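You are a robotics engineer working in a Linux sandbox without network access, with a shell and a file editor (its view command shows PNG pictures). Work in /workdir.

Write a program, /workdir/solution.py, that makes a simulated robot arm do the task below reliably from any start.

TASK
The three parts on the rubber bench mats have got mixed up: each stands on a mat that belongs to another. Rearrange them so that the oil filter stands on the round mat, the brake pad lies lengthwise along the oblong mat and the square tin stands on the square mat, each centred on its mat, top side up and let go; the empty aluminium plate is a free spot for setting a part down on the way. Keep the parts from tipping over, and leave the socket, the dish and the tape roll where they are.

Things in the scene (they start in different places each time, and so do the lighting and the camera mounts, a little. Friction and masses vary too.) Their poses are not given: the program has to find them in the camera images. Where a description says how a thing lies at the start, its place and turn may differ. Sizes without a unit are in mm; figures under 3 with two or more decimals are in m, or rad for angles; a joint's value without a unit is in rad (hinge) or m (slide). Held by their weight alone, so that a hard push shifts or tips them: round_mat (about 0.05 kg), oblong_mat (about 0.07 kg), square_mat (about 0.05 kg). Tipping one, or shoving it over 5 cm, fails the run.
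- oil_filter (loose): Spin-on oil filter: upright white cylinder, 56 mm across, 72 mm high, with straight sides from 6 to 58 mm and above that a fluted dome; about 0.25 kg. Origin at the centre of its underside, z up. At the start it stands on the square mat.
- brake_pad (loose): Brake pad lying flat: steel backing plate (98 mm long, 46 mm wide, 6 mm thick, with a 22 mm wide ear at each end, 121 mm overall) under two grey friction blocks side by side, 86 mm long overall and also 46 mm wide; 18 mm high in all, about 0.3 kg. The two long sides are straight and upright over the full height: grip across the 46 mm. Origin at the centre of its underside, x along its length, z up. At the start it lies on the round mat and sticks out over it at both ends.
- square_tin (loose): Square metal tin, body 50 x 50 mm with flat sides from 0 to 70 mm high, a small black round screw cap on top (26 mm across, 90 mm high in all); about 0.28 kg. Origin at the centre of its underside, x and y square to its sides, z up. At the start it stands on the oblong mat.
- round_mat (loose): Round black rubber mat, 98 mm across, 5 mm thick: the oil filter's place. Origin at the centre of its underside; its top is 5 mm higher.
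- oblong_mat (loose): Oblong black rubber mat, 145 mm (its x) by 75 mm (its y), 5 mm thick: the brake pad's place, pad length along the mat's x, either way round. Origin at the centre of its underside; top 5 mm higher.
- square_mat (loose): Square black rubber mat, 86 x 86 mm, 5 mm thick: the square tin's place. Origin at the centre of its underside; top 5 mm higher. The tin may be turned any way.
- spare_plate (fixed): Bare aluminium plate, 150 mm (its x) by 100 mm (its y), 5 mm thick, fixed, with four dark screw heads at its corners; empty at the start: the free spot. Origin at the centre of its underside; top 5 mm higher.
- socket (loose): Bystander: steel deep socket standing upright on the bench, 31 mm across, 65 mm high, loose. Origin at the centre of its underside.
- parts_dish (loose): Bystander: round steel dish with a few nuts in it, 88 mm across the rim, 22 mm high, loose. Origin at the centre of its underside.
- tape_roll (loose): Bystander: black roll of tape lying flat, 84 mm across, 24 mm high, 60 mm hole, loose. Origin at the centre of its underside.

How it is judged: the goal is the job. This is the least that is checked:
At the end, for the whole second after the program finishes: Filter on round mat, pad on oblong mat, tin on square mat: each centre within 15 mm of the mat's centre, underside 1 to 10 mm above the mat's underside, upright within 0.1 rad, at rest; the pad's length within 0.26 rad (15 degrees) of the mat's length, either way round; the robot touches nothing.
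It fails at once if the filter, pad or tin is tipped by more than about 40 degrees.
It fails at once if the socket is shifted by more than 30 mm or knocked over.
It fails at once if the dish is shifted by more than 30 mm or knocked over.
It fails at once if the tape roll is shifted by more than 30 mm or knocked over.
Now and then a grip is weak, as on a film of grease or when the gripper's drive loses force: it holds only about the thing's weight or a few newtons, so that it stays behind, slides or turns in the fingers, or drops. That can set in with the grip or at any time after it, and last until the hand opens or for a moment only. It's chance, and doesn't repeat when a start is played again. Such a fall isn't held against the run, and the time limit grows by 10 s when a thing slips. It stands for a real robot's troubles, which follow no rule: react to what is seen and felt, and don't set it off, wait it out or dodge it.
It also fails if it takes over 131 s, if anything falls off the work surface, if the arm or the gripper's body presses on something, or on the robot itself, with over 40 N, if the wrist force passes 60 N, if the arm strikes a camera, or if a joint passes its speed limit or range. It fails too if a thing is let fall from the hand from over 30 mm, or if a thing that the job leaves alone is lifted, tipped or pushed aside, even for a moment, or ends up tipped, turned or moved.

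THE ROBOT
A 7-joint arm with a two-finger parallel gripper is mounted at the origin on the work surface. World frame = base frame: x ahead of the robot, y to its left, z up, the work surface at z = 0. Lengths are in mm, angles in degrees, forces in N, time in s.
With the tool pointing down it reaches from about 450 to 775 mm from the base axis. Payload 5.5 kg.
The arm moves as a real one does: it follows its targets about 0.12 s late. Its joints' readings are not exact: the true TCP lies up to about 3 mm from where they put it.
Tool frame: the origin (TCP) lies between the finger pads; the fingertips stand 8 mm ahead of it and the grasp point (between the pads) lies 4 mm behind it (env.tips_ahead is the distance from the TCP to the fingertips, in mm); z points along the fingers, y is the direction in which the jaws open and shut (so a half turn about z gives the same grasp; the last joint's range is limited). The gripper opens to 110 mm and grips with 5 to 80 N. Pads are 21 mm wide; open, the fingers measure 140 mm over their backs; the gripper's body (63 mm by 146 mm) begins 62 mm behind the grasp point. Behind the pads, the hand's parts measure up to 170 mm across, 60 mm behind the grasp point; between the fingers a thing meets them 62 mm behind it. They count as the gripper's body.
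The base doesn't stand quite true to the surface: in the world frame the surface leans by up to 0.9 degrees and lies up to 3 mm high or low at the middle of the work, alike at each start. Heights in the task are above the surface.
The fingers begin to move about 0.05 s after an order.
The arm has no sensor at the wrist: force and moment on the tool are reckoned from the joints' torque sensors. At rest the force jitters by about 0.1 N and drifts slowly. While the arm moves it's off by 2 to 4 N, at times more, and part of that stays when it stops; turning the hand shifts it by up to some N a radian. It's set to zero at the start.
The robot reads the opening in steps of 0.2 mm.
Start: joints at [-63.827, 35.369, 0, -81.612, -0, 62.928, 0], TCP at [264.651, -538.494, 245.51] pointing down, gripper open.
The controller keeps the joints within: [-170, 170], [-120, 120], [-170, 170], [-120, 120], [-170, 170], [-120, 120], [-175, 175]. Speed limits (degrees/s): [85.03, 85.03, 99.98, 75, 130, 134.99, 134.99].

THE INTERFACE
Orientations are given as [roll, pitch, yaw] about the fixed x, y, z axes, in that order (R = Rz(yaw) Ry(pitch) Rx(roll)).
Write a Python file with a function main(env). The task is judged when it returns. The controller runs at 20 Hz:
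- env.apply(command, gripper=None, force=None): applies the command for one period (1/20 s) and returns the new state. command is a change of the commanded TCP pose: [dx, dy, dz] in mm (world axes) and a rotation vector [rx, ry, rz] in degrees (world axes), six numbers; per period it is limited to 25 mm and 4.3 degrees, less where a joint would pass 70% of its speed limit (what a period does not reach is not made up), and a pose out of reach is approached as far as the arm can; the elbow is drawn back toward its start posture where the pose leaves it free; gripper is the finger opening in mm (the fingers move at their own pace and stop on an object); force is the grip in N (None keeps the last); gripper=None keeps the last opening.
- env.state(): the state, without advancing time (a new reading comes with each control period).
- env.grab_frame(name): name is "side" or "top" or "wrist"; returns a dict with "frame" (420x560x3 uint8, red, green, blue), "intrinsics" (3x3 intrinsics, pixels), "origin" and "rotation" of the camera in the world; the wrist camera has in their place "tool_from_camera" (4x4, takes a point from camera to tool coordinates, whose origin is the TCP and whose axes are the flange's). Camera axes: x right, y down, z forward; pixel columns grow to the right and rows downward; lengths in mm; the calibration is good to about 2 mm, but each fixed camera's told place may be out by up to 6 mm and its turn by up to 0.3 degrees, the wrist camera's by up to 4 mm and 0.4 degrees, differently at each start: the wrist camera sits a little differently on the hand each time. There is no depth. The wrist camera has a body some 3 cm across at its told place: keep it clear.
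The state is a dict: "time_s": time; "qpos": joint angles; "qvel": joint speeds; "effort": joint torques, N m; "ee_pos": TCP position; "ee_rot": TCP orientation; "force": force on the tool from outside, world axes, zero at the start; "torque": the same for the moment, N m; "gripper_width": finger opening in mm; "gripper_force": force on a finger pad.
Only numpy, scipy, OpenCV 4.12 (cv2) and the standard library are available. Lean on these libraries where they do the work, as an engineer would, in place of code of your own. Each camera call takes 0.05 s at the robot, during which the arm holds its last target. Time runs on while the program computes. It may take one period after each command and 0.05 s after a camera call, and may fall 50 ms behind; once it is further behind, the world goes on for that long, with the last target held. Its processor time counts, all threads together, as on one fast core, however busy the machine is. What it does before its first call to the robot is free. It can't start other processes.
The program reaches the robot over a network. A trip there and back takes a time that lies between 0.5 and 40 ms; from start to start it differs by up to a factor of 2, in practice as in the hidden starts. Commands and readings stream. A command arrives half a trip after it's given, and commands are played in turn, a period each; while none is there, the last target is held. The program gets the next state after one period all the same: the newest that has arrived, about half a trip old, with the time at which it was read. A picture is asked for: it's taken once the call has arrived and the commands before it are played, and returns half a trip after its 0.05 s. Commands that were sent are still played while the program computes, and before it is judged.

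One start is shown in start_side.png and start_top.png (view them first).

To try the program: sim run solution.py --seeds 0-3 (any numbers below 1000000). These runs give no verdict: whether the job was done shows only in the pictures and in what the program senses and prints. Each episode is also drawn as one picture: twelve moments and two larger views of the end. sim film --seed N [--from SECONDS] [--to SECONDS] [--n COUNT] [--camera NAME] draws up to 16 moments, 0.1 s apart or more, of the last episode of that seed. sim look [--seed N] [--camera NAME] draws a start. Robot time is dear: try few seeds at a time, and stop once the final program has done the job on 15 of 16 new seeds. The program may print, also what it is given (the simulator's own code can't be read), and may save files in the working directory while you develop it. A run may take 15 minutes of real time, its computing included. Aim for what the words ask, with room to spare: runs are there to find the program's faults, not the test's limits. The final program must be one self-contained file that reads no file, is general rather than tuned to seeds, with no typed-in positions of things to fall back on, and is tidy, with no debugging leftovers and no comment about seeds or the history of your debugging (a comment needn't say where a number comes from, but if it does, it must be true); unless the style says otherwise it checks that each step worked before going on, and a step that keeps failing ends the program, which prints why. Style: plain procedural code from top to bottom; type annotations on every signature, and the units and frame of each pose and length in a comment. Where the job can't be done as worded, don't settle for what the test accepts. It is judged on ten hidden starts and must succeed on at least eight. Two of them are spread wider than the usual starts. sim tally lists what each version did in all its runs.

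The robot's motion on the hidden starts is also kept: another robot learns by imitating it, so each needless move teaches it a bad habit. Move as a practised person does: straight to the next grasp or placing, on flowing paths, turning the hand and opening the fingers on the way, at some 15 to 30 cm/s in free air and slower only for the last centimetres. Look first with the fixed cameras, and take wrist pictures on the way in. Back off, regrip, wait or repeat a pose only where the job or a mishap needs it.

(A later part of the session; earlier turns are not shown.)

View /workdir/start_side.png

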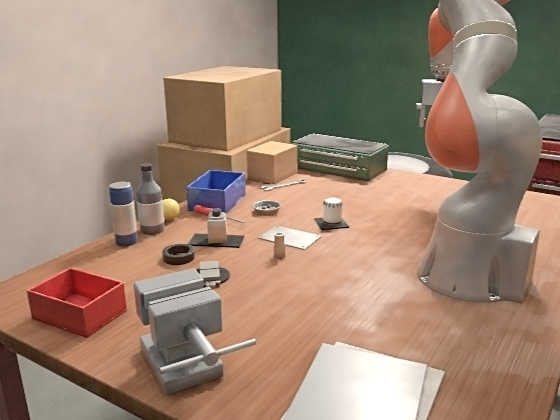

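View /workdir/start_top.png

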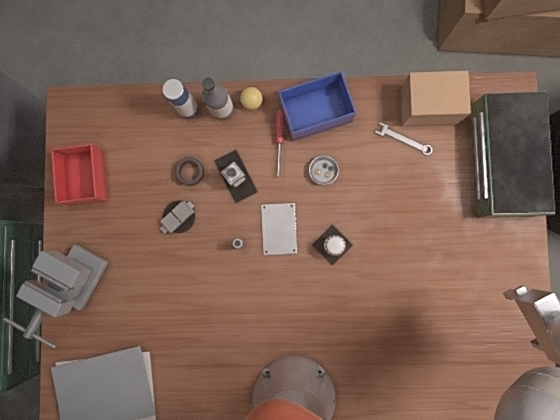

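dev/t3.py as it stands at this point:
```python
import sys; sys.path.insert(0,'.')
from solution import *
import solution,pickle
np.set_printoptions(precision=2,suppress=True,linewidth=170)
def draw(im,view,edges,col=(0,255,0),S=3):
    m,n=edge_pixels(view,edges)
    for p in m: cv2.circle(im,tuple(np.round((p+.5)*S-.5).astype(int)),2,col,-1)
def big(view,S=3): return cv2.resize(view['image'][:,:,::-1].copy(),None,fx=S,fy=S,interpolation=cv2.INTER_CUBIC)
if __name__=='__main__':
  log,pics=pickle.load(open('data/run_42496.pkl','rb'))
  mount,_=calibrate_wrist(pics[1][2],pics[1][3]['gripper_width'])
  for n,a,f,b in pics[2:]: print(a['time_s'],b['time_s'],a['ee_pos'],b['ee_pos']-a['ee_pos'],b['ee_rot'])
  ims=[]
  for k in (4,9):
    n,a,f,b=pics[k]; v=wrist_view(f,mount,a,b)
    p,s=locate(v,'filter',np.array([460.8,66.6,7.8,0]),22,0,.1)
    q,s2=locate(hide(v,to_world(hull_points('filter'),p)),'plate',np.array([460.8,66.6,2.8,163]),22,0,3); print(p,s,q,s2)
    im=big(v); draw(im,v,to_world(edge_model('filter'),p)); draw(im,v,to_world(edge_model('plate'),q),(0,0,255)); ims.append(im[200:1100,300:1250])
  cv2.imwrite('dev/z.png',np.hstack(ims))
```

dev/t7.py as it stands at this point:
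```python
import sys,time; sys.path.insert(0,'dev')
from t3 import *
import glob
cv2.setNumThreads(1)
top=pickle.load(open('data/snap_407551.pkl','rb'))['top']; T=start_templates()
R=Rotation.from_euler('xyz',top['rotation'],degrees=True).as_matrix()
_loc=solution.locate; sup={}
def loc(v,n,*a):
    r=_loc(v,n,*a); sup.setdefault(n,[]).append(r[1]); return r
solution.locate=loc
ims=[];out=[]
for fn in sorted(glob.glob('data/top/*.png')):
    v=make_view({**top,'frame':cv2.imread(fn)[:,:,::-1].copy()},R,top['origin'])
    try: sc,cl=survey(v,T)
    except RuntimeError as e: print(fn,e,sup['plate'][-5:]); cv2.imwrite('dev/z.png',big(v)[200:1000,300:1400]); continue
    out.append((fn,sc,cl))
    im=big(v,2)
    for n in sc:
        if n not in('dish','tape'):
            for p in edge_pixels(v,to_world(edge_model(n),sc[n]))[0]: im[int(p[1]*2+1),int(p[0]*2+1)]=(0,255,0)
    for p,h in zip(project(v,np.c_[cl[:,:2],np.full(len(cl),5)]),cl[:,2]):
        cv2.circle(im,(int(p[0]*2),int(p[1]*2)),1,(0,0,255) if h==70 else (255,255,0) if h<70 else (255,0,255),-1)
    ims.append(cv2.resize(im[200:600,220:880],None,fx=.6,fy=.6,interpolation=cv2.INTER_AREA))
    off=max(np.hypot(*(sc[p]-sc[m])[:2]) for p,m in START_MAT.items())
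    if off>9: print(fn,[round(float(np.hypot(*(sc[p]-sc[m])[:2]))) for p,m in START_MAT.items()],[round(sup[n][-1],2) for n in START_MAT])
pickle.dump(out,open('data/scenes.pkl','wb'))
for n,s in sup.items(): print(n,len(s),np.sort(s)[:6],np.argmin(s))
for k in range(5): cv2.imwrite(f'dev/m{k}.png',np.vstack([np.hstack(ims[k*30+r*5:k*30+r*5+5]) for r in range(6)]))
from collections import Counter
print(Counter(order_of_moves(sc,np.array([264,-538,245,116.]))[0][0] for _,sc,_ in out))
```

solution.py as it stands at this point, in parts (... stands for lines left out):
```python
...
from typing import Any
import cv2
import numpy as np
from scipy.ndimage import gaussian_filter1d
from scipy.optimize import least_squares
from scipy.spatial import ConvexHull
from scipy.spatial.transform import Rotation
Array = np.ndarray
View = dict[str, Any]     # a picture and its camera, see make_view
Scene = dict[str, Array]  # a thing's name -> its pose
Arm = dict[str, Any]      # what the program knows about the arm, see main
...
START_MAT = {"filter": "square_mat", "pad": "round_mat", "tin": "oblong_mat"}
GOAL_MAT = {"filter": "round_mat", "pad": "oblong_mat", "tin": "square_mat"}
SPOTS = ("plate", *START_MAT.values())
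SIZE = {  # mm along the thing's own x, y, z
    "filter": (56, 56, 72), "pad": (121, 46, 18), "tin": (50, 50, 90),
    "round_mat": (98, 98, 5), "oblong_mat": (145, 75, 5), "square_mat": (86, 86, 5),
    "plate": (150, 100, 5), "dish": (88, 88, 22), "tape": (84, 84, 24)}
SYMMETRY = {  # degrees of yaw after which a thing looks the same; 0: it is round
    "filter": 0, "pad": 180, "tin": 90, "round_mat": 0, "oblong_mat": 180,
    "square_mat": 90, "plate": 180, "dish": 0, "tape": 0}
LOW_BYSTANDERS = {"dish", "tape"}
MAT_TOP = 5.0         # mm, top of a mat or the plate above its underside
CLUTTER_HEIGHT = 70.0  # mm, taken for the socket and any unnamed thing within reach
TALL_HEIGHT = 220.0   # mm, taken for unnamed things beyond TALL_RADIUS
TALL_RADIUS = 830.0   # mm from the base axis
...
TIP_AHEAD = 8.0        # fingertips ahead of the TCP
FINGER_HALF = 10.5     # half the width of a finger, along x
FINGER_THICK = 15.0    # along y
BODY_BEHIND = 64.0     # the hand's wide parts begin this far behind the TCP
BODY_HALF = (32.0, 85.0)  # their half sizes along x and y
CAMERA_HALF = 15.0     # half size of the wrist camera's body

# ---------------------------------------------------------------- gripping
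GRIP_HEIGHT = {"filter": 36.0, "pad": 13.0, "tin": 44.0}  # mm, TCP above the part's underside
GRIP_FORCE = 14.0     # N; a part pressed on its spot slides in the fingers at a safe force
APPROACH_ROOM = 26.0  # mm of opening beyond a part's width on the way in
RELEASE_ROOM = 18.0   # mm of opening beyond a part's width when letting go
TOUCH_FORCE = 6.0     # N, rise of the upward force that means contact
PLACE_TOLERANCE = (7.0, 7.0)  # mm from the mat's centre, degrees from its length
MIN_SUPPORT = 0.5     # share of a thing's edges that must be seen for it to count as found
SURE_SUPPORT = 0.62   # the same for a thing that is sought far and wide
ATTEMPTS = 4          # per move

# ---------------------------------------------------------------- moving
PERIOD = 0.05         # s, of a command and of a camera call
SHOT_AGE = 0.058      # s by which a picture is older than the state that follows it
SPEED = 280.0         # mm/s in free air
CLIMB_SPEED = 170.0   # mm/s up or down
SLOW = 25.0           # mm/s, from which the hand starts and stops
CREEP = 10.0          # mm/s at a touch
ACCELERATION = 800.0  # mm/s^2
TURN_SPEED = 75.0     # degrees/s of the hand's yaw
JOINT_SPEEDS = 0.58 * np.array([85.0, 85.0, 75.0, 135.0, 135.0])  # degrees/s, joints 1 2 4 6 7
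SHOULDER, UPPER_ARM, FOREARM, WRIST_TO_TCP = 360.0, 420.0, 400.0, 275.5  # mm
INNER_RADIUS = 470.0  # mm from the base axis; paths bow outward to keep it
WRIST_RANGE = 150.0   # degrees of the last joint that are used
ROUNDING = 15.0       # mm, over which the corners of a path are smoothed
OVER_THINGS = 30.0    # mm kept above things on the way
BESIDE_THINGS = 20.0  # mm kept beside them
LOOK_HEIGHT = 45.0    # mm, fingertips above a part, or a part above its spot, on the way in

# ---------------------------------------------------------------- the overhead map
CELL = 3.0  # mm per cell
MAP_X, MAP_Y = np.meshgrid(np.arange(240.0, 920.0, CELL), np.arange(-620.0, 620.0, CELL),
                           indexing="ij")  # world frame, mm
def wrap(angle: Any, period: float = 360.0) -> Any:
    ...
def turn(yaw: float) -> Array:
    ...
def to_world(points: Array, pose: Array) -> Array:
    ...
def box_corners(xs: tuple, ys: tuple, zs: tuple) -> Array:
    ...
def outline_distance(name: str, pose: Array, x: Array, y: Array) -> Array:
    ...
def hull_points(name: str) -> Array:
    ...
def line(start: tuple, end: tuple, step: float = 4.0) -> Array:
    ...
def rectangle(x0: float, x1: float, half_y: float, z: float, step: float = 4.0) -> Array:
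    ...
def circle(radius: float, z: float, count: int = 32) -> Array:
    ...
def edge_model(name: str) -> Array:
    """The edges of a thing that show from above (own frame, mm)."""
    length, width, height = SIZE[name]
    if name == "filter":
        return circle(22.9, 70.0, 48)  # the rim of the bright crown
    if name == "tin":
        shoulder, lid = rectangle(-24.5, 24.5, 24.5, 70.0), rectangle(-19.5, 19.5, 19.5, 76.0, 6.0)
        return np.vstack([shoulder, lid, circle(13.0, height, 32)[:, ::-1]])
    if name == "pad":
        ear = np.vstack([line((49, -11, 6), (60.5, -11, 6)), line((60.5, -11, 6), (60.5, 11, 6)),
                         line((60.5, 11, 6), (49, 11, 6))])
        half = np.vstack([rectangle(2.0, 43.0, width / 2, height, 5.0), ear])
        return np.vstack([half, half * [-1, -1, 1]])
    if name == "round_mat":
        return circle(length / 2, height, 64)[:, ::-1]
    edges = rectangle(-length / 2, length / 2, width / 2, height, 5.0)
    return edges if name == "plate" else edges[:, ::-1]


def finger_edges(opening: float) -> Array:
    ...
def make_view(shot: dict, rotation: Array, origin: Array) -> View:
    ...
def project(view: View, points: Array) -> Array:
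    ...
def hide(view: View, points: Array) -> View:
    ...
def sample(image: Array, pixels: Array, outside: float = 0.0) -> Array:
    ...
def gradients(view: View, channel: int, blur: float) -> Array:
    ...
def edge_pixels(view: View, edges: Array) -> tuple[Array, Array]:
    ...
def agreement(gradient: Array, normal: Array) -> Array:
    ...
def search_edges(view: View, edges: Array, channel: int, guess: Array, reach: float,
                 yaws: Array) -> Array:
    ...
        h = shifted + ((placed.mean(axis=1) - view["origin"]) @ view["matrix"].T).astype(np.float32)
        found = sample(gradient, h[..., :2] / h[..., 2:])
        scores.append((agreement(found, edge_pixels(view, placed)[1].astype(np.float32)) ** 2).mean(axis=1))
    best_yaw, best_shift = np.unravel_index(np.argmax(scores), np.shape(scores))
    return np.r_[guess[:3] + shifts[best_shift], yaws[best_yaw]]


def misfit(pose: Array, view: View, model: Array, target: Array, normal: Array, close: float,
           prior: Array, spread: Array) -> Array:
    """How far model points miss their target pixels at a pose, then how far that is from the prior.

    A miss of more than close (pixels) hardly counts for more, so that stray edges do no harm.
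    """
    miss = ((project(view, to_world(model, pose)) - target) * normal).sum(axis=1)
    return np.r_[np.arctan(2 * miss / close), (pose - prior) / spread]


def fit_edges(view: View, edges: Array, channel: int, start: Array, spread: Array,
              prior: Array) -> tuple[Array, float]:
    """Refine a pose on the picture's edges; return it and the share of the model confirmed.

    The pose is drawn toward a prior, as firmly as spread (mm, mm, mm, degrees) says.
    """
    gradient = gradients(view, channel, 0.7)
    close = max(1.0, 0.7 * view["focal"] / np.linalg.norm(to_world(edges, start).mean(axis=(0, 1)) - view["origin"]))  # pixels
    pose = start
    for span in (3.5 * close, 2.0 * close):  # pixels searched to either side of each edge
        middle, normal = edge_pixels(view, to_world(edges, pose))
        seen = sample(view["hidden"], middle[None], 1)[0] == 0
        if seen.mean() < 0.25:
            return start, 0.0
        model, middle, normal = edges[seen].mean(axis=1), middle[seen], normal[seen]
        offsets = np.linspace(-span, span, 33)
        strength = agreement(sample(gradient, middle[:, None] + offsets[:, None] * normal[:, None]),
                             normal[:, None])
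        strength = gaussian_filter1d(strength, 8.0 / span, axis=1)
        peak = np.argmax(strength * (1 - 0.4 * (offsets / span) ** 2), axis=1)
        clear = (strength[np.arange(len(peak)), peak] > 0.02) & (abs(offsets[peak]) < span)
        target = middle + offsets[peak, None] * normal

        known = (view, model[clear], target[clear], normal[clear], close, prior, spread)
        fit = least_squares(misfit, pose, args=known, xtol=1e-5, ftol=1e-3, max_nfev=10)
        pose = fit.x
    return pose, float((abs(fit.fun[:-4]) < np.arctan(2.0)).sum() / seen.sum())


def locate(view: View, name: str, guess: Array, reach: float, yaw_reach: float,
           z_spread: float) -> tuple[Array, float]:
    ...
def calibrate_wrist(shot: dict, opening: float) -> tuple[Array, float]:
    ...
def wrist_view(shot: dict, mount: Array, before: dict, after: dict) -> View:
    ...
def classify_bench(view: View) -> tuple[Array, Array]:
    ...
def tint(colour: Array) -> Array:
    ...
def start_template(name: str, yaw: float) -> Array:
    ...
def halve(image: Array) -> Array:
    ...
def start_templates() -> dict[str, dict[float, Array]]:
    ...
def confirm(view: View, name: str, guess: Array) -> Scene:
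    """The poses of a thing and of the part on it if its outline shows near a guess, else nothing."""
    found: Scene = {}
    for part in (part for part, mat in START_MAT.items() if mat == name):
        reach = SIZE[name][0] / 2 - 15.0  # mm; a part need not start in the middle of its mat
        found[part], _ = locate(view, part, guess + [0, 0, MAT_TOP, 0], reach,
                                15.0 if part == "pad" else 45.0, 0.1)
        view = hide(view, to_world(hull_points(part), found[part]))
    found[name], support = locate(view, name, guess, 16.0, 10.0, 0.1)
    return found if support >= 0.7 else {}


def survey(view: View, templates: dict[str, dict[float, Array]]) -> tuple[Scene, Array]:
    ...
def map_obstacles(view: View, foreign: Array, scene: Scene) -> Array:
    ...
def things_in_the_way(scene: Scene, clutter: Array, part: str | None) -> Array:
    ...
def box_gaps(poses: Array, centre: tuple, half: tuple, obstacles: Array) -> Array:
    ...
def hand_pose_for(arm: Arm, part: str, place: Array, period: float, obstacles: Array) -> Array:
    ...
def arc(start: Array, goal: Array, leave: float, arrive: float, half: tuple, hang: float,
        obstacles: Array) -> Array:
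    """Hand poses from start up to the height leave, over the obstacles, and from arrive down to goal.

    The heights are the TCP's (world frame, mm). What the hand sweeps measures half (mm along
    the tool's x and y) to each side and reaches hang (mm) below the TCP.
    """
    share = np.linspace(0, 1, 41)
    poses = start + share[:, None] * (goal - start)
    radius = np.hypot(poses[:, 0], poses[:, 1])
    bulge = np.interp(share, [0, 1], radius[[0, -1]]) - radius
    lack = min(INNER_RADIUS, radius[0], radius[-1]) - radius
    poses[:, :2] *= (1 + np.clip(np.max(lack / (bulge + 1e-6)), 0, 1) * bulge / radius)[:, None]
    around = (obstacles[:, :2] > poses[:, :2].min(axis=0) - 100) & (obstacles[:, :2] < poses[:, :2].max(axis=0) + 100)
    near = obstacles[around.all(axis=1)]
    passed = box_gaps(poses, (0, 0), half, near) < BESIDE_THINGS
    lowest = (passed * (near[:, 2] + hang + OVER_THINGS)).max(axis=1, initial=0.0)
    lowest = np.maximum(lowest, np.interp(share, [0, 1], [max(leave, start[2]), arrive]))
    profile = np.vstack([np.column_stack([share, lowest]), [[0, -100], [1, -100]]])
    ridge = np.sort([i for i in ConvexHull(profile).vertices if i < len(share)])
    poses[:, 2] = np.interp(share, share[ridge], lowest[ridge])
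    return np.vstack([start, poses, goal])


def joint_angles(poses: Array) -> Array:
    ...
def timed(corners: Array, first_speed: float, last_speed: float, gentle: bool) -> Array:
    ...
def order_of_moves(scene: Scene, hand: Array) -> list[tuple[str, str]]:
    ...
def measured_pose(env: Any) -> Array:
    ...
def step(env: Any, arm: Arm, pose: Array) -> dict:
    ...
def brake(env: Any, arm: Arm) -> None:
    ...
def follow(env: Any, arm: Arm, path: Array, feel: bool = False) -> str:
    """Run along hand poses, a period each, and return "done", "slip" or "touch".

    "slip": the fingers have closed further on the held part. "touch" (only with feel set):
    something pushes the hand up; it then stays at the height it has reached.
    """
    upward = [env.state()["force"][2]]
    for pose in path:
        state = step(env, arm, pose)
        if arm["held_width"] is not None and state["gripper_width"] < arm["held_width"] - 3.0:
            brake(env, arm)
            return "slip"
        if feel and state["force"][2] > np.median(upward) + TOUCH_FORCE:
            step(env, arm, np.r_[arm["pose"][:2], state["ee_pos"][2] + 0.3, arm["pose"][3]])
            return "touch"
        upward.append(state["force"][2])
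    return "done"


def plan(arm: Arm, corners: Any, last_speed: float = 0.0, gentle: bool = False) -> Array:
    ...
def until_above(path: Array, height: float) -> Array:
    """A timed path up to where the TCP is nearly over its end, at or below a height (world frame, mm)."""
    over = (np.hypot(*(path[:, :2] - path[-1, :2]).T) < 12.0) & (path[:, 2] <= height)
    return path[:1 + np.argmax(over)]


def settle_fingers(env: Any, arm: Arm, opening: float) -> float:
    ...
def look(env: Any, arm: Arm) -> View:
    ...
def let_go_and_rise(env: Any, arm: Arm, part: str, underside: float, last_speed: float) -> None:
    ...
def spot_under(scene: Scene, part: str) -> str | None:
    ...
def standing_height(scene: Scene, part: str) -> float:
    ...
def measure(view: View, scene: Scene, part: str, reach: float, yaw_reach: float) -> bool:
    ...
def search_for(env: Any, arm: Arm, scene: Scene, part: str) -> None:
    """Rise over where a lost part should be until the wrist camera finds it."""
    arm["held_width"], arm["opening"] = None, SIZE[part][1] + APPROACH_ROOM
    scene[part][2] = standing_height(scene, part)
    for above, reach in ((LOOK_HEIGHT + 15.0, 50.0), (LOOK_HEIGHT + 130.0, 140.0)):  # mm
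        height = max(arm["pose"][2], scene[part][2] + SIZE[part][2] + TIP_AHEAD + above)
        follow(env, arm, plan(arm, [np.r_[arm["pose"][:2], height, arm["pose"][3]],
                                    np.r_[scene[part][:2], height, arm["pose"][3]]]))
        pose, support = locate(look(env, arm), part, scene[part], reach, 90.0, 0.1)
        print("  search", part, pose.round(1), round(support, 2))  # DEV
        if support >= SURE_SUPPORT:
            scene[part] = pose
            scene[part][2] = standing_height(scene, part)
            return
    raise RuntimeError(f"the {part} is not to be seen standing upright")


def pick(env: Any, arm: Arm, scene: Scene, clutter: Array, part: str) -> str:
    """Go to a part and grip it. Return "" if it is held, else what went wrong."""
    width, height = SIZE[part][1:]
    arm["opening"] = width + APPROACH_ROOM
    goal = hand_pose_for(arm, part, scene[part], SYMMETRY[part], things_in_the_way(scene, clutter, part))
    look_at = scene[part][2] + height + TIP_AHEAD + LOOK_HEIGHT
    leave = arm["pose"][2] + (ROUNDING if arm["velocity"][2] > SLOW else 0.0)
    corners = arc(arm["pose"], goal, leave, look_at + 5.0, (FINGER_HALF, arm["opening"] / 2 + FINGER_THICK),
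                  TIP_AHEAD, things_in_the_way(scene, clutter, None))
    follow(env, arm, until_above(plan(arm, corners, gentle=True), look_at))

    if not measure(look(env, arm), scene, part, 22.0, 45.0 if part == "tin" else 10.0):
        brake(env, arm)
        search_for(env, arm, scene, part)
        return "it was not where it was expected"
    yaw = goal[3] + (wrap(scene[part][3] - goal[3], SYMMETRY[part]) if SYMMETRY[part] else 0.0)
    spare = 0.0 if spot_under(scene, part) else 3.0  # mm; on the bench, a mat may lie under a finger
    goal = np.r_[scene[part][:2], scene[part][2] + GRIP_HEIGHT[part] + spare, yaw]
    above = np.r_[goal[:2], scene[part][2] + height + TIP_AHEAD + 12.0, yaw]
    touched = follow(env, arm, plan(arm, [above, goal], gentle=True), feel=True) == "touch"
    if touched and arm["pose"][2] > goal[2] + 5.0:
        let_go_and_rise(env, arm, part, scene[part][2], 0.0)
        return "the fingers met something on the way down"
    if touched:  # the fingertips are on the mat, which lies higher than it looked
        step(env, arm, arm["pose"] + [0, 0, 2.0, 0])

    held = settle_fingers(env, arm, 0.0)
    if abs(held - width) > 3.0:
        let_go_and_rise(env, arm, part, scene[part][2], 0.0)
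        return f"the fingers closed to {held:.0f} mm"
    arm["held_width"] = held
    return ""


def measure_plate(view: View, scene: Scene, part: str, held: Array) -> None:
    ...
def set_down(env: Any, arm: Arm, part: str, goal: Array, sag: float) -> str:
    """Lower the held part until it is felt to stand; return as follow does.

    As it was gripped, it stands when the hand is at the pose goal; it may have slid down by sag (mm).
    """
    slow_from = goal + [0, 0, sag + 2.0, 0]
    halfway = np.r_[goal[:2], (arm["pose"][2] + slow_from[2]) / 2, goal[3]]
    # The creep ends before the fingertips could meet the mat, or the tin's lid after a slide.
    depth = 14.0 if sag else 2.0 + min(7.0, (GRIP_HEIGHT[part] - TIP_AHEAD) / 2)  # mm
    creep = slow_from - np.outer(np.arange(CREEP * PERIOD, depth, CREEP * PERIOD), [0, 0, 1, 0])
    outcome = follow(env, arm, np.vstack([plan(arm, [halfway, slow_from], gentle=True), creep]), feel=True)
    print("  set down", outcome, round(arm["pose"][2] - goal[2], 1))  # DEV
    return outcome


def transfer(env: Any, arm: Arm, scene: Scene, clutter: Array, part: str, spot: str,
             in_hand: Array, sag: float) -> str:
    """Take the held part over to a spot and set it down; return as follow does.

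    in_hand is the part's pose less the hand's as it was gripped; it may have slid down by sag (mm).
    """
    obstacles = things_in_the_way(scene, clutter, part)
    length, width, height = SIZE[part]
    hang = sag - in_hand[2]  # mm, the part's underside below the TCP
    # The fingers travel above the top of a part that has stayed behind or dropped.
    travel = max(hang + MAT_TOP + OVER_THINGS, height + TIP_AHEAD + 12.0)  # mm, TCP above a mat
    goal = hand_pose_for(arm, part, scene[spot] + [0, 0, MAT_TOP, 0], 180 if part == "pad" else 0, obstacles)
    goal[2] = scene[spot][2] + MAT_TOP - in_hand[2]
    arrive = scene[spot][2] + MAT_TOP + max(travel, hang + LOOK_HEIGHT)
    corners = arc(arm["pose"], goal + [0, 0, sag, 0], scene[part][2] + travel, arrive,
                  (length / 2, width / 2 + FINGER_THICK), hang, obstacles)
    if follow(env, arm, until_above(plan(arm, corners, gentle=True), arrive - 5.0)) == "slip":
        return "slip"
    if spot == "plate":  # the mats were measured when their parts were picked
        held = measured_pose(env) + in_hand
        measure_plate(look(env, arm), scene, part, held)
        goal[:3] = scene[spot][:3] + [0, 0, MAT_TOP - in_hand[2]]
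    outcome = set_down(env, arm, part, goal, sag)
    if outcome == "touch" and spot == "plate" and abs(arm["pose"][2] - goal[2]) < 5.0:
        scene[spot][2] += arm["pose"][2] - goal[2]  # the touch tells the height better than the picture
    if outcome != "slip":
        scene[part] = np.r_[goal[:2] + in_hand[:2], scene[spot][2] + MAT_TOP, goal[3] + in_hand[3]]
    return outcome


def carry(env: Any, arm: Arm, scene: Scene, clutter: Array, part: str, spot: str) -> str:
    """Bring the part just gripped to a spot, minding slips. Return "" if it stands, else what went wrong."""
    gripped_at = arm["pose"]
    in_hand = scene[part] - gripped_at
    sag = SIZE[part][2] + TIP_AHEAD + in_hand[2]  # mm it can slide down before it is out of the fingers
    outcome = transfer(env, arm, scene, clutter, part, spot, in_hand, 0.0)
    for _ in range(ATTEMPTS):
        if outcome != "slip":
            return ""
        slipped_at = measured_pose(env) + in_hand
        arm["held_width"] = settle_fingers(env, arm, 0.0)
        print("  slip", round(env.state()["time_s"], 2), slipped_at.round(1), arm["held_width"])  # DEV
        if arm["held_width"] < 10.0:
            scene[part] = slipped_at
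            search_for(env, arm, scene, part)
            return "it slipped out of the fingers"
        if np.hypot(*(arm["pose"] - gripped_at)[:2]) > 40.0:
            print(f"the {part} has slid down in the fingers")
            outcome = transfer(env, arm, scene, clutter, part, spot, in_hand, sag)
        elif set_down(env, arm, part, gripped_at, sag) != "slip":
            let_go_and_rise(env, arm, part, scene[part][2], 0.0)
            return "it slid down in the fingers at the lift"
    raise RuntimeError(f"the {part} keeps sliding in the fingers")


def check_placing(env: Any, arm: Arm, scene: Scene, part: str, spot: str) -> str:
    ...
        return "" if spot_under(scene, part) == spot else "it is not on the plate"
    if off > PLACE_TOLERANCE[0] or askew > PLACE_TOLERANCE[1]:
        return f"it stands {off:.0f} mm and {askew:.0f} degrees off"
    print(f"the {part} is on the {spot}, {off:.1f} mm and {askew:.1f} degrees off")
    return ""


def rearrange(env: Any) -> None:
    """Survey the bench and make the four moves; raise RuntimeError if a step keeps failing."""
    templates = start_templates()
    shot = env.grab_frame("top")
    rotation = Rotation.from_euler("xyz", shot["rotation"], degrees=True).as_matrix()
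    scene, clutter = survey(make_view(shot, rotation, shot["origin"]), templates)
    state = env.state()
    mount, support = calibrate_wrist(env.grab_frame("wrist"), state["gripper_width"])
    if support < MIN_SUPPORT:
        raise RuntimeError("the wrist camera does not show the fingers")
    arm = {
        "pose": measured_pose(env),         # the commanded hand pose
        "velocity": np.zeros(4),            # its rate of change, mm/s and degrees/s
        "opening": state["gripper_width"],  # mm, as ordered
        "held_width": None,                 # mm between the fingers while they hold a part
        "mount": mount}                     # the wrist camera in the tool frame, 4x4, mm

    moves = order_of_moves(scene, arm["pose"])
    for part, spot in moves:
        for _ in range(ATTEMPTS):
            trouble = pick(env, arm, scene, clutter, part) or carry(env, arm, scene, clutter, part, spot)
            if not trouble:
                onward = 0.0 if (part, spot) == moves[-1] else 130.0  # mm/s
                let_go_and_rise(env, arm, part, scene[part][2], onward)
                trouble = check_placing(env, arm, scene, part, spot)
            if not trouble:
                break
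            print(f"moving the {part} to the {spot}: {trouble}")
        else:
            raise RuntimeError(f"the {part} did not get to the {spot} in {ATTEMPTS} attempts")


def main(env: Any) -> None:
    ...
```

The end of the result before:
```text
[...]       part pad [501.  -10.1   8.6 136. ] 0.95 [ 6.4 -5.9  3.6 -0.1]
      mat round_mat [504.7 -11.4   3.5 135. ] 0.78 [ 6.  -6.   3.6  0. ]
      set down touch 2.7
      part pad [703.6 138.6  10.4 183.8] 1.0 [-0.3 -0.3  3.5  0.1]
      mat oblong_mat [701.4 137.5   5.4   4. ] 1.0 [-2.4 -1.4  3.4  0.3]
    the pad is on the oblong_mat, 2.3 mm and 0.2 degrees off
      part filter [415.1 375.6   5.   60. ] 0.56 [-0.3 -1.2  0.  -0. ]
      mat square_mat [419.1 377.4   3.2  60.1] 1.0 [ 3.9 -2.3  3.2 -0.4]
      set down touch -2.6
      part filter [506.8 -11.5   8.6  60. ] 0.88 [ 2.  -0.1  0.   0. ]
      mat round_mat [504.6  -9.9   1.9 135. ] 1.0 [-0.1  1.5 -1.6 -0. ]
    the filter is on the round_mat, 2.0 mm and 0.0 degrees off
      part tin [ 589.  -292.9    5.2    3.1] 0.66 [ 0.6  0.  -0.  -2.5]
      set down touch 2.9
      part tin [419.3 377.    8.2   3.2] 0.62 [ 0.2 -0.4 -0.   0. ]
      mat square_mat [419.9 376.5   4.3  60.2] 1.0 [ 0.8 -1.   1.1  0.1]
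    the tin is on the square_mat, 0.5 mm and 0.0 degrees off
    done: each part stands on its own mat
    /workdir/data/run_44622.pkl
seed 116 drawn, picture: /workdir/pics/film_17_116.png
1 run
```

```bash
cd /workdir; cat > dev/t10.py <<'E'
import sys; sys.path.insert(0,'dev')
from t3 import *
import glob
R=[]
for f in sorted(glob.glob('data/calls_*.pkl')):
    for v,n,g,a,o in pickle.load(open(f,'rb')):
        if v['origin'][2]<800 and n in START_MAT:
            p,s=locate(v,n,g,*a); R.append((s,n,v,p,o,f,a))
R.sort(key=lambda r:r[0])
for n in START_MAT: print(n,np.array([r[0] for r in R if r[1]==n]))
ims=[]
for s,n,v,p,o,f,a in R[:15]:
    print(f,n,round(s,2),p,o[0],a)
    im=big(v); draw(im,v,to_world(edge_model(n),p)); im=cv2.copyMakeBorder(im,200,200,200,200,0)
    c=(project(v,p[:3]+[0,0,SIZE[n][2]*.8])*3).astype(int)+200; ims.append(im[c[1]-200:c[1]+180,c[0]-190:c[0]+190])
cv2.imwrite('dev/z.png',np.vstack([np.hstack(ims[i:i+5]) for i in (0,5,10)]))
E
python3 dev/t10.py
```

View /workdir/dev/z.png

```text
filter [0.56 0.65 0.83 0.83 0.85 0.88 0.88 0.88 0.88 0.88 0.92 0.92]
pad [0.92 0.93 0.95 0.95 0.95 0.98 1.   1.   1.   1.  ]
tin [0.55 0.62 0.62 0.63 0.64 0.66 0.66 0.66 0.67 0.73 0.77 0.78 0.79]
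data/calls_44583.pkl tin 0.55 [ 512.92 -170.06    6.14   54.09] [ 512.92 -170.06    6.14   54.09] (22.0, 45.0, 0.1)
data/calls_44622.pkl filter 0.56 [415.06 375.6    5.03  60.  ] [415.06 375.6    5.03  60.  ] (22.0, 10.0, 0.1)
data/calls_44583.pkl tin 0.62 [ 514.25 -169.94    6.15   50.61] [ 514.25 -169.94    6.15   50.61] (50.0, 90.0, 0.1)
data/calls_44622.pkl tin 0.62 [419.29 377.     8.17   3.16] [419.29 377.     8.17   3.16] (16.0, 15.0, 0.1)
data/calls_44583.pkl tin 0.63 [575.43 229.87   7.83  49.04] [575.43 229.87   7.83  49.04] (16.0, 15.0, 0.1)
data/calls_42806.pkl tin 0.64 [497.84   5.13   6.44 192.75] [497.84   5.13   6.44 192.75] (16.0, 15.0, 0.1)
data/calls_44583.pkl filter 0.65 [570.38 227.9    5.03  30.  ] [570.38 227.9    5.03  30.  ] (22.0, 10.0, 0.1)
data/calls_44583.pkl tin 0.66 [ 512.4  -169.4     4.99   51.4 ] [ 512.4  -169.4     4.99   51.4 ] (22.0, 45.0, 0.1)
data/calls_44583.pkl tin 0.66 [ 514.98 -170.46    6.16   51.18] [ 514.98 -170.46    6.16   51.18] (140.0, 90.0, 0.1)
data/calls_44622.pkl tin 0.66 [ 589.02 -292.86    5.24    3.13] [ 589.02 -292.86    5.24    3.13] (22.0, 45.0, 0.1)
data/calls_41328.pkl tin 0.67 [ 653.09 -160.94    5.9   119.04] [ 653.09 -160.94    5.9   119.04] (16.0, 15.0, 0.1)
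data/calls_44622.pkl tin 0.73 [669.64 134.     4.97   5.44] [669.64 134.     4.97   5.44] (22.0, 45.0, 0.1)
data/calls_42806.pkl tin 0.77 [ 599.61 -337.61    5.01  189.4 ] [ 599.61 -337.61    5.01  189.4 ] (22.0, 45.0, 0.1)
data/calls_41328.pkl tin 0.78 [537.36  35.85   4.99 118.94] [537.36  35.85   4.99 118.94] (22.0, 45.0, 0.1)
data/calls_44622.pkl tin 0.79 [ 588.42 -292.88    5.27    5.58] [ 588.42 -292.88    5.27    5.58] (16.0, 15.0, 0.1)
```

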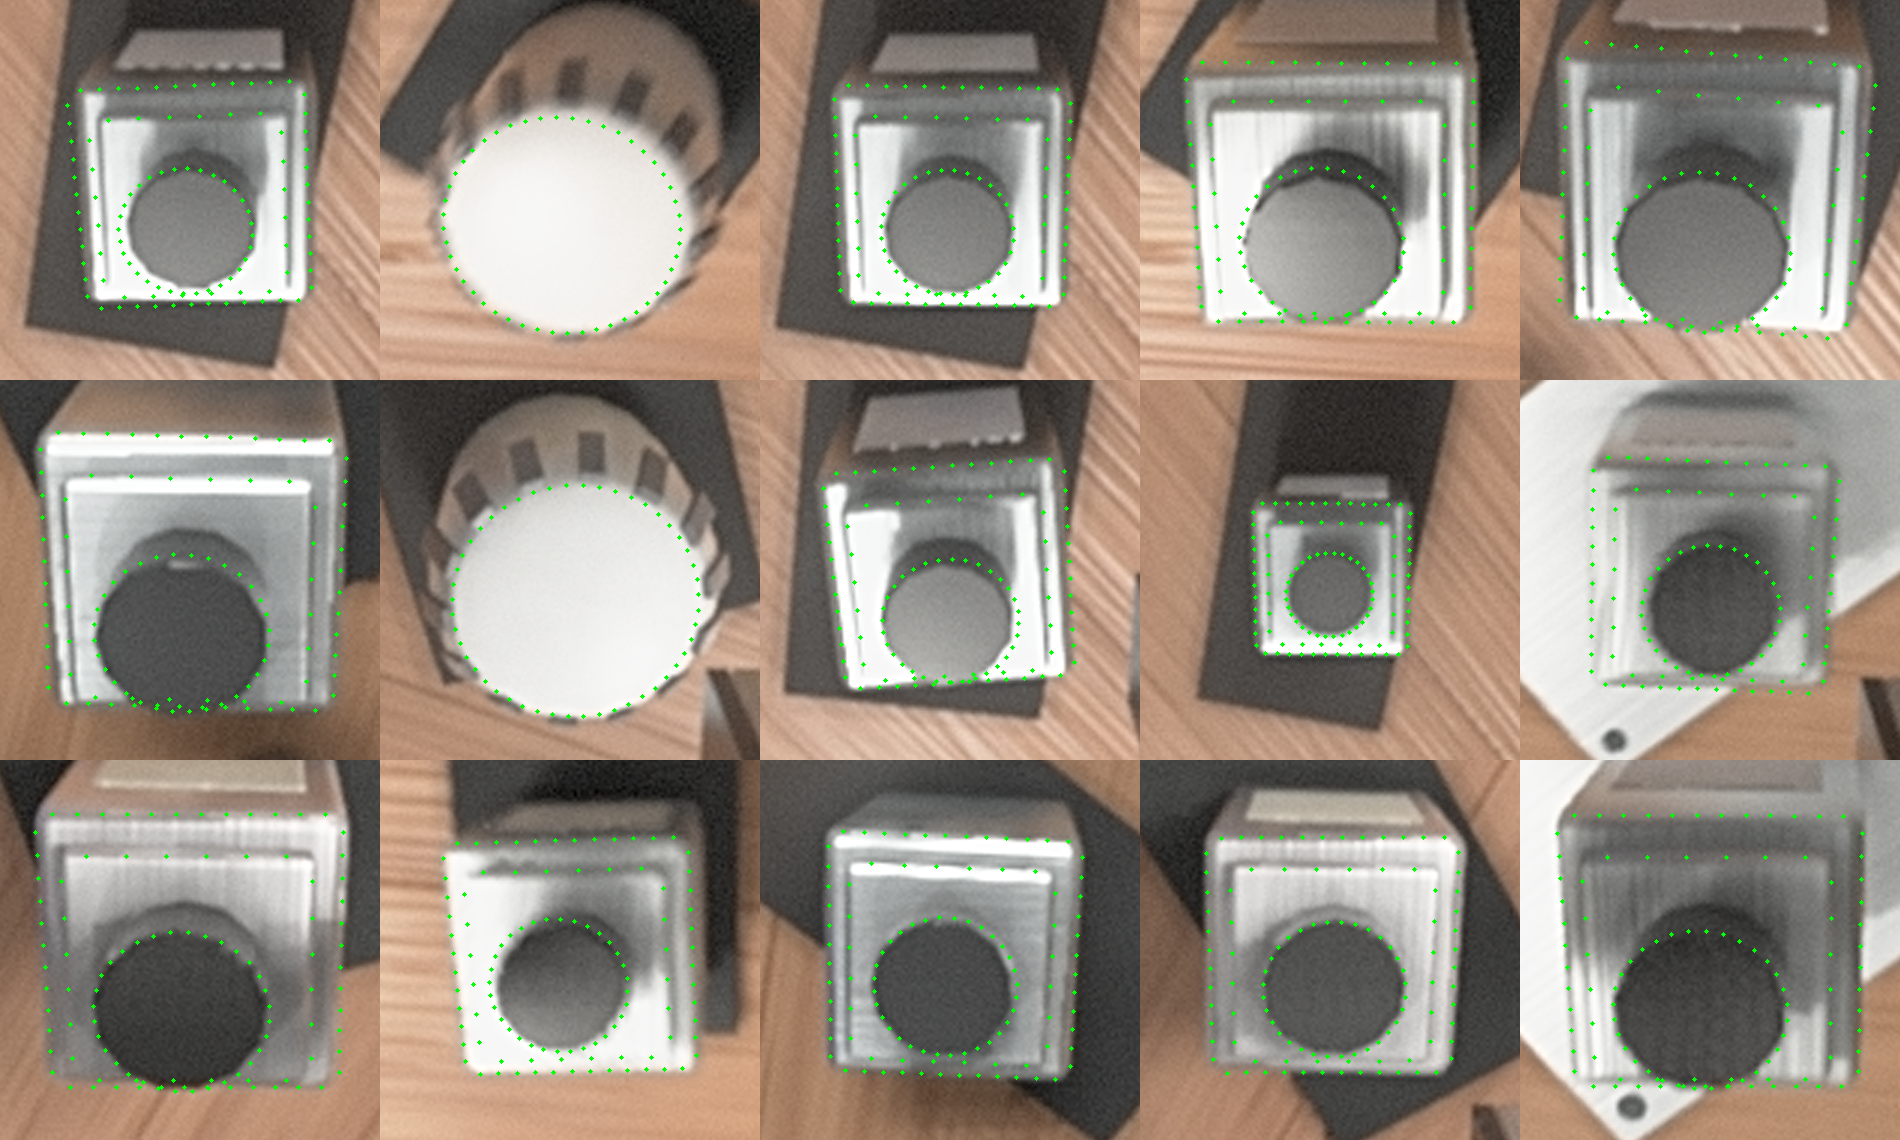

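```bash
cd /workdir; python3 - <<'E'
s=open('solution.py').read()
def rep(a,b):
    global s
    assert s.count(a)==1,(a,s.count(a)); s=s.replace(a,b)
rep("for span in (3.5 * close, 2.0 * close):","for span in (3.5 * close, 2.0 * close):")
rep("normal[clear], close, prior, spread)","normal[clear], span, prior, spread)")
rep("normal: Array, close: float,","normal: Array, span: float,")
rep("A miss of more than close (pixels) hardly","A miss of more than span (pixels) hardly")
rep("np.arctan(2 * miss / close)","2 * np.arctan(2 * miss / span)")
rep("abs(fit.fun[:-4]) < np.arctan(2.0)","abs(fit.fun[:-4]) < 2 * np.arctan(2 * close / span)")
rep("rectangle(2.0, 43.0, width / 2, height, 5.0)","rectangle(1.8, 43.2, width / 2 + 0.2, height, 5.0)")
open('solution.py','w').write(s)
E
cat > dev/t11.py <<'E'
import sys; sys.path.insert(0,'dev')
from t3 import *
import glob,itertools
cv2.setNumThreads(1)
exec(open('dev/t6.py').read().split('res=[]')[0].split('from t3 import *')[1])
for f in sorted(glob.glob('data/calls_*.pkl')):
    for v,n,g,a,o in pickle.load(open(f,'rb')):
        if v['origin'][2]<800 and n=='tin': V.append((v,np.r_[o[0][:2],o[0][2]+(2 if abs(o[0][2]-5)<.1 else 0),o[0][3]]))
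res=[]
for h,z,h2,z2,r in itertools.product((23.6,24,24.5),(69,70),(19,19.5),(75,76),(12.6,13)):
    e=np.vstack([rectangle(-h,h,h,z),rectangle(-h2,h2,h2,z2,6.),circle(r,90,32)[:,::-1]])
    ss=[]
    for v,g in V:
        c=search_edges(v,e,2,g,4,g[3:]); p,s=fit_edges(v,e,2,c,np.array([10,10,.1,10]),c); ss.append(s)
    res.append((np.mean(ss).round(3),np.min(ss).round(2),h,z,h2,z2,r))
for r in sorted(res)[-8:]: print(*r)
E
python3 dev/t11.py
```

```text
0.748 0.63 23.6 69 19 76 12.6
0.748 0.63 24 70 19 76 12.6
0.751 0.62 24 69 19 76 12.6
0.751 0.65 24.5 69 19 76 12.6
0.752 0.62 24 70 19 75 12.6
0.753 0.63 23.6 69 19 75 12.6
0.769 0.66 23.6 70 19 76 12.6
0.773 0.61 23.6 70 19 75 12.6
```

```bash
cd /workdir; python3 - <<'E'
s=open('solution.py').read()
def rep(a,b):
    global s
    assert s.count(a)==1,(a,s.count(a)); s=s.replace(a,b)
rep("rectangle(-24.5, 24.5, 24.5, 70.0), rectangle(-19.5, 19.5, 19.5, 76.0, 6.0)","rectangle(-23.7, 23.7, 23.7, 70.0), rectangle(-19.0, 19.0, 19.0, 75.5, 6.0)")
rep("circle(13.0, height, 32)[:, ::-1]","circle(12.6, height, 32)[:, ::-1]")
rep('''    found: Scene = {}
    for part in (part for part, mat in START_MAT.items() if mat == name):
''','''    found: Scene = {}
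    pose, support = locate(view, name, guess, 32.0 if name == "oblong_mat" else 12.0, 10.0, 0.1)
    for part in (part for part, mat in START_MAT.items() if mat == name):
''')
rep("locate(view, part, guess + [0, 0, MAT_TOP, 0], reach,","locate(view, part, pose + [0, 0, MAT_TOP, 0], reach,")
rep('''        view = hide(view, to_world(hull_points(part), found[part]))
    found[name], support = locate(view, name, guess, 16.0, 10.0, 0.1)
    return found if support >= 0.7 else {}''','''        pose, support = locate(hide(view, to_world(hull_points(part), found[part])), name, pose, 8.0, 5.0, 0.1)
    return {**found, name: pose} if support >= 0.62 else {}''')
rep("< 12.0) & (path","< 7.0) & (path")
open('solution.py','w').write(s)
E
python3 dev/t7.py | tail -9; python3 dev/t10.py | head -3
cat > dev/t12.py <<'E'
import sys,time; sys.path.insert(0,'dev')
from t3 import *
import glob
cv2.setNumThreads(1)
F={n:[] for n in START_MAT}; Tm=[]; miss=[]; rng=np.random.default_rng(0)
for f in sorted(glob.glob('data/calls_*.pkl')):
    for v,n,g,a,o in pickle.load(open(f,'rb')):
        if v['origin'][2]<800 and n in START_MAT:
            for reach in (50,140):
                gg=o[0]+np.r_[rng.uniform(-.65,.65,2)*reach,rng.uniform(-4,4),rng.uniform(-90,90)]
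                t=time.time(); p,s=locate(v,n,gg,reach,90,.1); Tm.append(time.time()-t)
                miss.append((np.hypot(*(p-o[0])[:2]).round(1),round(s,2),n,reach))
            for m in START_MAT:
                if m!=n:
                    for reach in (22,50):
                        p,s=locate(v,m,o[0]+np.r_[rng.uniform(-50,50,2),0,0],reach,90,.1); F[m].append(s)
for m in F: print(m,np.sort(F[m])[-10:],np.median(F[m]))
print(max(Tm),sorted(miss)[-8:],sorted(miss,key=lambda m:m[1])[:10])
E
python3 dev/t12.py | sed 's/np.float64//g'
```

```text
data/top/278.png [1, 3, 31] [0.71, 0.83, 0.78]
plate 180 [0.76 0.8  0.93 0.96 0.96 0.97] 150
oblong_mat 364 [0.45 0.47 0.51 0.52 0.89 0.89] 147
tin 182 [0.39 0.49 0.6  0.64 0.65 0.65] 91
round_mat 360 [0.66 0.67 0.67 0.73 0.75 0.75] 10
pad 180 [0.74 0.79 0.79 0.79 0.8  0.8 ] 143
square_mat 360 [0.88 0.88 0.9  0.9  0.9  0.9 ] 32
filter 180 [0.42 0.44 0.46 0.48 0.5  0.5 ] 131
Counter({'pad': 66, 'tin': 59, 'filter': 55})
filter [0.54 0.74 0.81 0.85 0.85 0.85 0.88 0.88 0.9  0.9  0.9  0.92]
pad [0.91 0.91 0.93 0.93 0.94 0.95 1.   1.   1.   1.  ]
tin [0.64 0.69 0.74 0.75 0.75 0.76 0.77 0.78 0.82 0.83 0.84 0.85 0.88]
filter [0.44 0.45 0.46 0.46 0.5  0.52 0.52 0.54 0.56 0.6 ] 0.3652777777777778
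pad [0.39 0.4  0.41 0.41 0.41 0.42 0.44 0.47 0.5  0.55] 0.32558139534883723
tin [0.35 0.35 0.37 0.37 0.38 0.41 0.43 0.44 0.53 0.58] 0.30553763440860215
0.3814883232116699 [((2.1), 0.66, 'tin', 140), ((2.2), 0.8, 'tin', 140), ((2.3), 0.71, 'filter', 140), ((2.3), 0.81, 'pad', 50), ((2.3), 0.84, 'pad', 140), ((3.7), 0.83, 'filter', 140), ((52.8), 0.4, 'pad', 140), ((121.7), 0.35, 'filter', 140)] [((121.7), 0.35, 'filter', 140), ((52.8), 0.4, 'pad', 140), ((0.5), 0.44, 'filter', 50), ((1.4), 0.6, 'filter', 50), ((0.8), 0.61, 'tin', 140), ((0.3), 0.64, 'tin', 140), ((2.1), 0.66, 'tin', 140), ((1.6), 0.69, 'filter', 50), ((0.7), 0.69, 'tin', 140), ((1.6), 0.69, 'tin', 50)]
```

```bash
cd /workdir; python3 - <<'E'
s=open('solution.py').read()
def rep(a,b):
    global s
    assert s.count(a)==1,(a,s.count(a)); s=s.replace(a,b)
rep("MIN_SUPPORT = 0.5 ","MIN_SUPPORT = 0.45")
rep("SURE_SUPPORT = 0.62 ","SURE_SUPPORT = 0.58 ")
rep("TOUCH_FORCE = 6.0 ","TOUCH_FORCE = 8.0 ")
rep("OVER_THINGS = 30.0","OVER_THINGS = 36.0")
rep("hang + MAT_TOP + OVER_THINGS","hang + OVER_THINGS")
rep('''PLACE_TOLERANCE = (7.0, 7.0)  # mm from the mat's centre, degrees from its length
''','''MAT_TOLERANCE = (7.0, 7.0)  # mm from a mat's centre, degrees from its length
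PLATE_TOLERANCE = 20.0      # mm from the plate's centre
''')
a=s.index("    depth = 14.0 if sag"); b=s.index('    print("  set down"')
s=s[:a]+'''    bottom = slow_from[2] - (14.0 if sag else 2.0 + min(7.0, (GRIP_HEIGHT[part] - TIP_AHEAD) / 2))
    outcome = follow(env, arm, plan(arm, [halfway, slow_from], gentle=True), feel=True)
    # A touch far too early is felt for again before the part is trusted to stand.
    if outcome == "done" or (outcome == "touch" and arm["pose"][2] > slow_from[2] + 4.0):
        heights = np.arange(arm["pose"][2], bottom, -CREEP * PERIOD)[1:]
        outcome = follow(env, arm, np.array([np.r_[goal[:2], z, goal[3]] for z in heights]), feel=True)
'''+s[b:]
a=s.index("def carry("); b=s.index("def rearrange(")
s=s[:a]+'''def misplacement(scene: Scene, part: str, spot: str) -> str:
    """What is wrong with how a part was last seen on a spot; "" if nothing is."""
    off = np.hypot(*(scene[part] - scene[spot])[:2])  # mm
    askew = abs(wrap(scene[part][3] - scene[spot][3], 180.0)) if spot == "oblong_mat" else 0.0  # degrees
    how = f"{off:.1f} mm from the centre of the {spot}" + (f", {askew:.1f} degrees askew" if askew else "")
    if off > (PLATE_TOLERANCE if spot == "plate" else MAT_TOLERANCE[0]) or askew > MAT_TOLERANCE[1]:
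        return f"it is {how}"
    print(f"the {part} stands {how}")
    return ""


def place(env: Any, arm: Arm, scene: Scene, clutter: Array, part: str, spot: str, onward: float) -> str:
    """Put the part just gripped on a spot, minding slips. Return "" if it is seen there, else why not.

    The hand leaves the part rising at the speed onward (mm/s).
    """
    gripped_at = arm["pose"]
    in_hand = scene[part] - gripped_at
    sag = SIZE[part][2] + TIP_AHEAD + in_hand[2]  # mm it can slide down before it is out of the fingers
    outcome = transfer(env, arm, scene, clutter, part, spot, in_hand, 0.0)
    for _ in range(ATTEMPTS):
        if outcome != "slip":
            let_go_and_rise(env, arm, part, scene[part][2], onward)
            if not measure(look(env, arm), scene, part, 16.0, 15.0):
                search_for(env, arm, scene, part)
            return misplacement(scene, part, spot)
        slipped_at = measured_pose(env) + in_hand
        arm["held_width"] = settle_fingers(env, arm, 0.0)
        print("  slip", round(env.state()["time_s"], 2), slipped_at.round(1), arm["held_width"])  # DEV
        if arm["held_width"] < 10.0:
            print(f"the {part} has slipped out of the fingers")
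            scene[part] = slipped_at
            search_for(env, arm, scene, part)
            return misplacement(scene, part, spot)
        print(f"the {part} has slid down in the fingers")
        if np.hypot(*(arm["pose"] - gripped_at)[:2]) > 40.0:
            outcome = transfer(env, arm, scene, clutter, part, spot, in_hand, sag)
        elif set_down(env, arm, part, gripped_at, sag) != "slip":
            let_go_and_rise(env, arm, part, scene[part][2], 0.0)
            return "it was put back for a better grip"
    raise RuntimeError(f"the {part} keeps sliding in the fingers")


'''+s[b:]
a=s.index("        for _ in range(ATTEMPTS):\n            trouble = pick"); b=s.index("            if not trouble:\n                break")
s=s[:a]+'''        onward = 0.0 if (part, spot) == moves[-1] else 130.0  # mm/s
        for _ in range(ATTEMPTS):
            trouble = pick(env, arm, scene, clutter, part) or place(env, arm, scene, clutter, part, spot, onward)
'''+s[b:]
rep('''        brake(env, arm)
        search_for(env, arm, scene, part)
        return "it was not''','''        search_for(env, arm, scene, part)
        return "it was not''')
rep('''    arm["held_width"], arm["opening"] = None, SIZE[part][1] + APPROACH_ROOM
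''','''    arm["held_width"], arm["opening"] = None, SIZE[part][1] + APPROACH_ROOM
    brake(env, arm)
''')
open('solution.py','w').write(s)
E
cat > dev/t13.py <<'E'
# kinematic dry run: no vision, ideal contact
import sys,io,contextlib; sys.path.insert(0,'dev')
from t3 import *
S=solution
class Env:
    def __init__(s): s.p=np.array([264.65,-538.5,245.5,116.17]); s.w=110.; s.tr=[]; s.arm=None
    def state(s): return dict(ee_pos=s.p[:3].copy(),ee_rot=[180,0,s.p[3]],force=np.zeros(3),gripper_width=s.w,time_s=len(s.tr)*.05)
    def apply(s,c,gripper=None,force=None):
        s.p=s.p+[c[0],c[1],c[2],c[5]]; s.w=gripper or SIZE[s.part][1]
        s.tr.append((s.p.copy(),s.w,s.part,gripper==0,{k:v.copy() for k,v in s.sc.items()})); return s.state()
S.look=lambda e,a:None; S.measure=lambda *a:True; S.measure_plate=lambda *a:None
out=[]
for fn,sc,cl in pickle.load(open('data/scenes.pkl','rb')):
    e=Env(); e.sc=sc; m=np.eye(4); m[:3,3]=[-72.7,-16,-129]
    d=min(np.hypot(*(sc[a]-sc[b])[:2]) for a in SPOTS for b in SPOTS if a<b)
    arm=dict(pose=e.p.copy(),velocity=np.zeros(4),opening=110,held_width=None,mount=m)
    mv=order_of_moves(sc,e.p)
    with contextlib.redirect_stdout(io.StringIO()):
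      for part,spot in mv:
        e.part=part; r=pick(e,arm,sc,cl,part) or place(e,arm,sc,cl,part,spot,130.); assert not r,r
    P=np.array([t[0] for t in e.tr]); J=joint_angles(P); js=(abs(np.diff(J,axis=0))/.05/[85,85,75,135,135]).max()
    g={'finger':99,'body':99,'held':99,'cam':99}; w={}
    for p,wd,part,held,s in e.tr:
        ob=things_in_the_way(s,cl,part); ob=ob[np.hypot(*(ob[:,:2]-p[:2]).T)<160]
        B={'finger':((0,0),(10.5,wd/2+15),p[2]-8),'body':((0,0),(32,max(73,wd/2+30)),p[2]+64),'cam':((-73,-16),(15,15),p[2]+114)}
        if held: B['held']=((0,0),(SIZE[part][0]/2,SIZE[part][1]/2),p[2]-GRIP_HEIGHT[part])
        for k,(c,h,z) in B.items():
            gap=np.hypot(box_gaps(p[None],c,h,ob)[0],np.maximum(z-ob[:,2],0))
            if len(gap) and gap.min()<g[k]: g[k]=gap.min(); w[k]=(part,ob[gap.argmin()].round().tolist())
    out.append((fn[9:12],d,len(P)*.05,js,abs(J[:,4]).max(),abs(J[:,2]).max(),abs(J[:,3]).max(),abs(np.diff(P[:,3])).sum(),P[40:,2].max(),g,w,abs(np.diff(P[:,3])).max()))
for i,n in enumerate(['dist','T','jspeed','q7','q4','q6','turn','zmax'],1): a=[o[i] for o in out]; print(n,np.percentile(a,[0,50,100]))
print(max(o[-1] for o in out))
for k in g: print(k,[(o[0],round(o[9][k]),o[10].get(k)) for o in sorted(out,key=lambda o:o[9][k])[:6]])
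E
python3 dev/t13.py
python3 - <<'E'
import pickle,glob,numpy as np
w=[]
for f in glob.glob('/workdir/data/run_*.pkl'):
    log,_=pickle.load(open(f,'rb')); F=np.array([s['force'][2] for _,_,s in log]); dz=np.array([c[2] for c,_,_ in log]); xy=np.array([np.hypot(c[0],c[1]) for c,_,_ in log])
    i=0
    while i<len(F):
        j=i
        while j<len(F) and dz[j]<-1.3 and xy[j]<abs(dz[j]): j+=1
        if j-i>5: w.append(max(F[k]-np.median(F[i-1:k]) for k in range(i,j)))
        i=j+1
print(len(w),np.sort(w)[-8:])
E
```

```text
dist [130.05 177.42 272.73]
T [22.85 25.43 28.45]
jspeed [0.39 0.57 0.58]
q7 [ 29.08  73.18 131.96]
q4 [ 83.86 109.66 122.01]
q6 [62.93 62.97 69.46]
turn [ 45.44 149.57 365.84]
zmax [148.46 156.23 186.8 ]
3.7494066617418014
finger [('122', 11, ('filter', [696.0, 58.0, 70.0])), ('161', 12, ('filter', [660.0, -158.0, 70.0])), ('217', 15, ('filter', [474.0, 88.0, 70.0])), ('130', 15, ('filter', [600.0, -74.0, 22.0])), ('210', 16, ('pad', [618.0, -86.0, 22.0])), ('153', 16, ('tin', [480.0, 106.0, 70.0]))]
body [('161', 10, ('pad', [642.0, -146.0, 70.0])), ('122', 10, ('pad', [696.0, 58.0, 70.0])), ('153', 10, ('pad', [480.0, 100.0, 70.0])), ('217', 10, ('pad', [468.0, 88.0, 70.0])), ('114', 10, ('pad', [432.0, 106.0, 70.0])), ('127', 11, ('pad', [648.0, 94.0, 70.0]))]
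held [('119', 21, ('pad', [750.0, 4.0, 70.0])), ('197', 22, ('pad', [546.0, 200.0, 95.0])), ('145', 22, ('filter', [426.0, 184.0, 70.0])), ('196', 22, ('pad', [600.0, 388.0, 24.0])), ('270', 23, ('pad', [642.0, 70.0, 70.0])), ('153', 24, ('filter', [648.0, 10.0, 70.0]))]
cam [('109', 21, ('filter', [834.0, -14.0, 220.0])), ('116', 21, ('pad', [828.0, 118.0, 220.0])), ('152', 23, ('pad', [744.0, -380.0, 220.0])), ('175', 23, ('tin', [732.0, -404.0, 220.0])), ('120', 25, ('pad', [828.0, 82.0, 220.0])), ('105', 26, ('filter', [768.0, -320.0, 220.0]))]
106 [3.05074755 3.11562499 3.22625664 3.27334267 3.30664842 3.41060183
 3.50297739 4.05968613]
```

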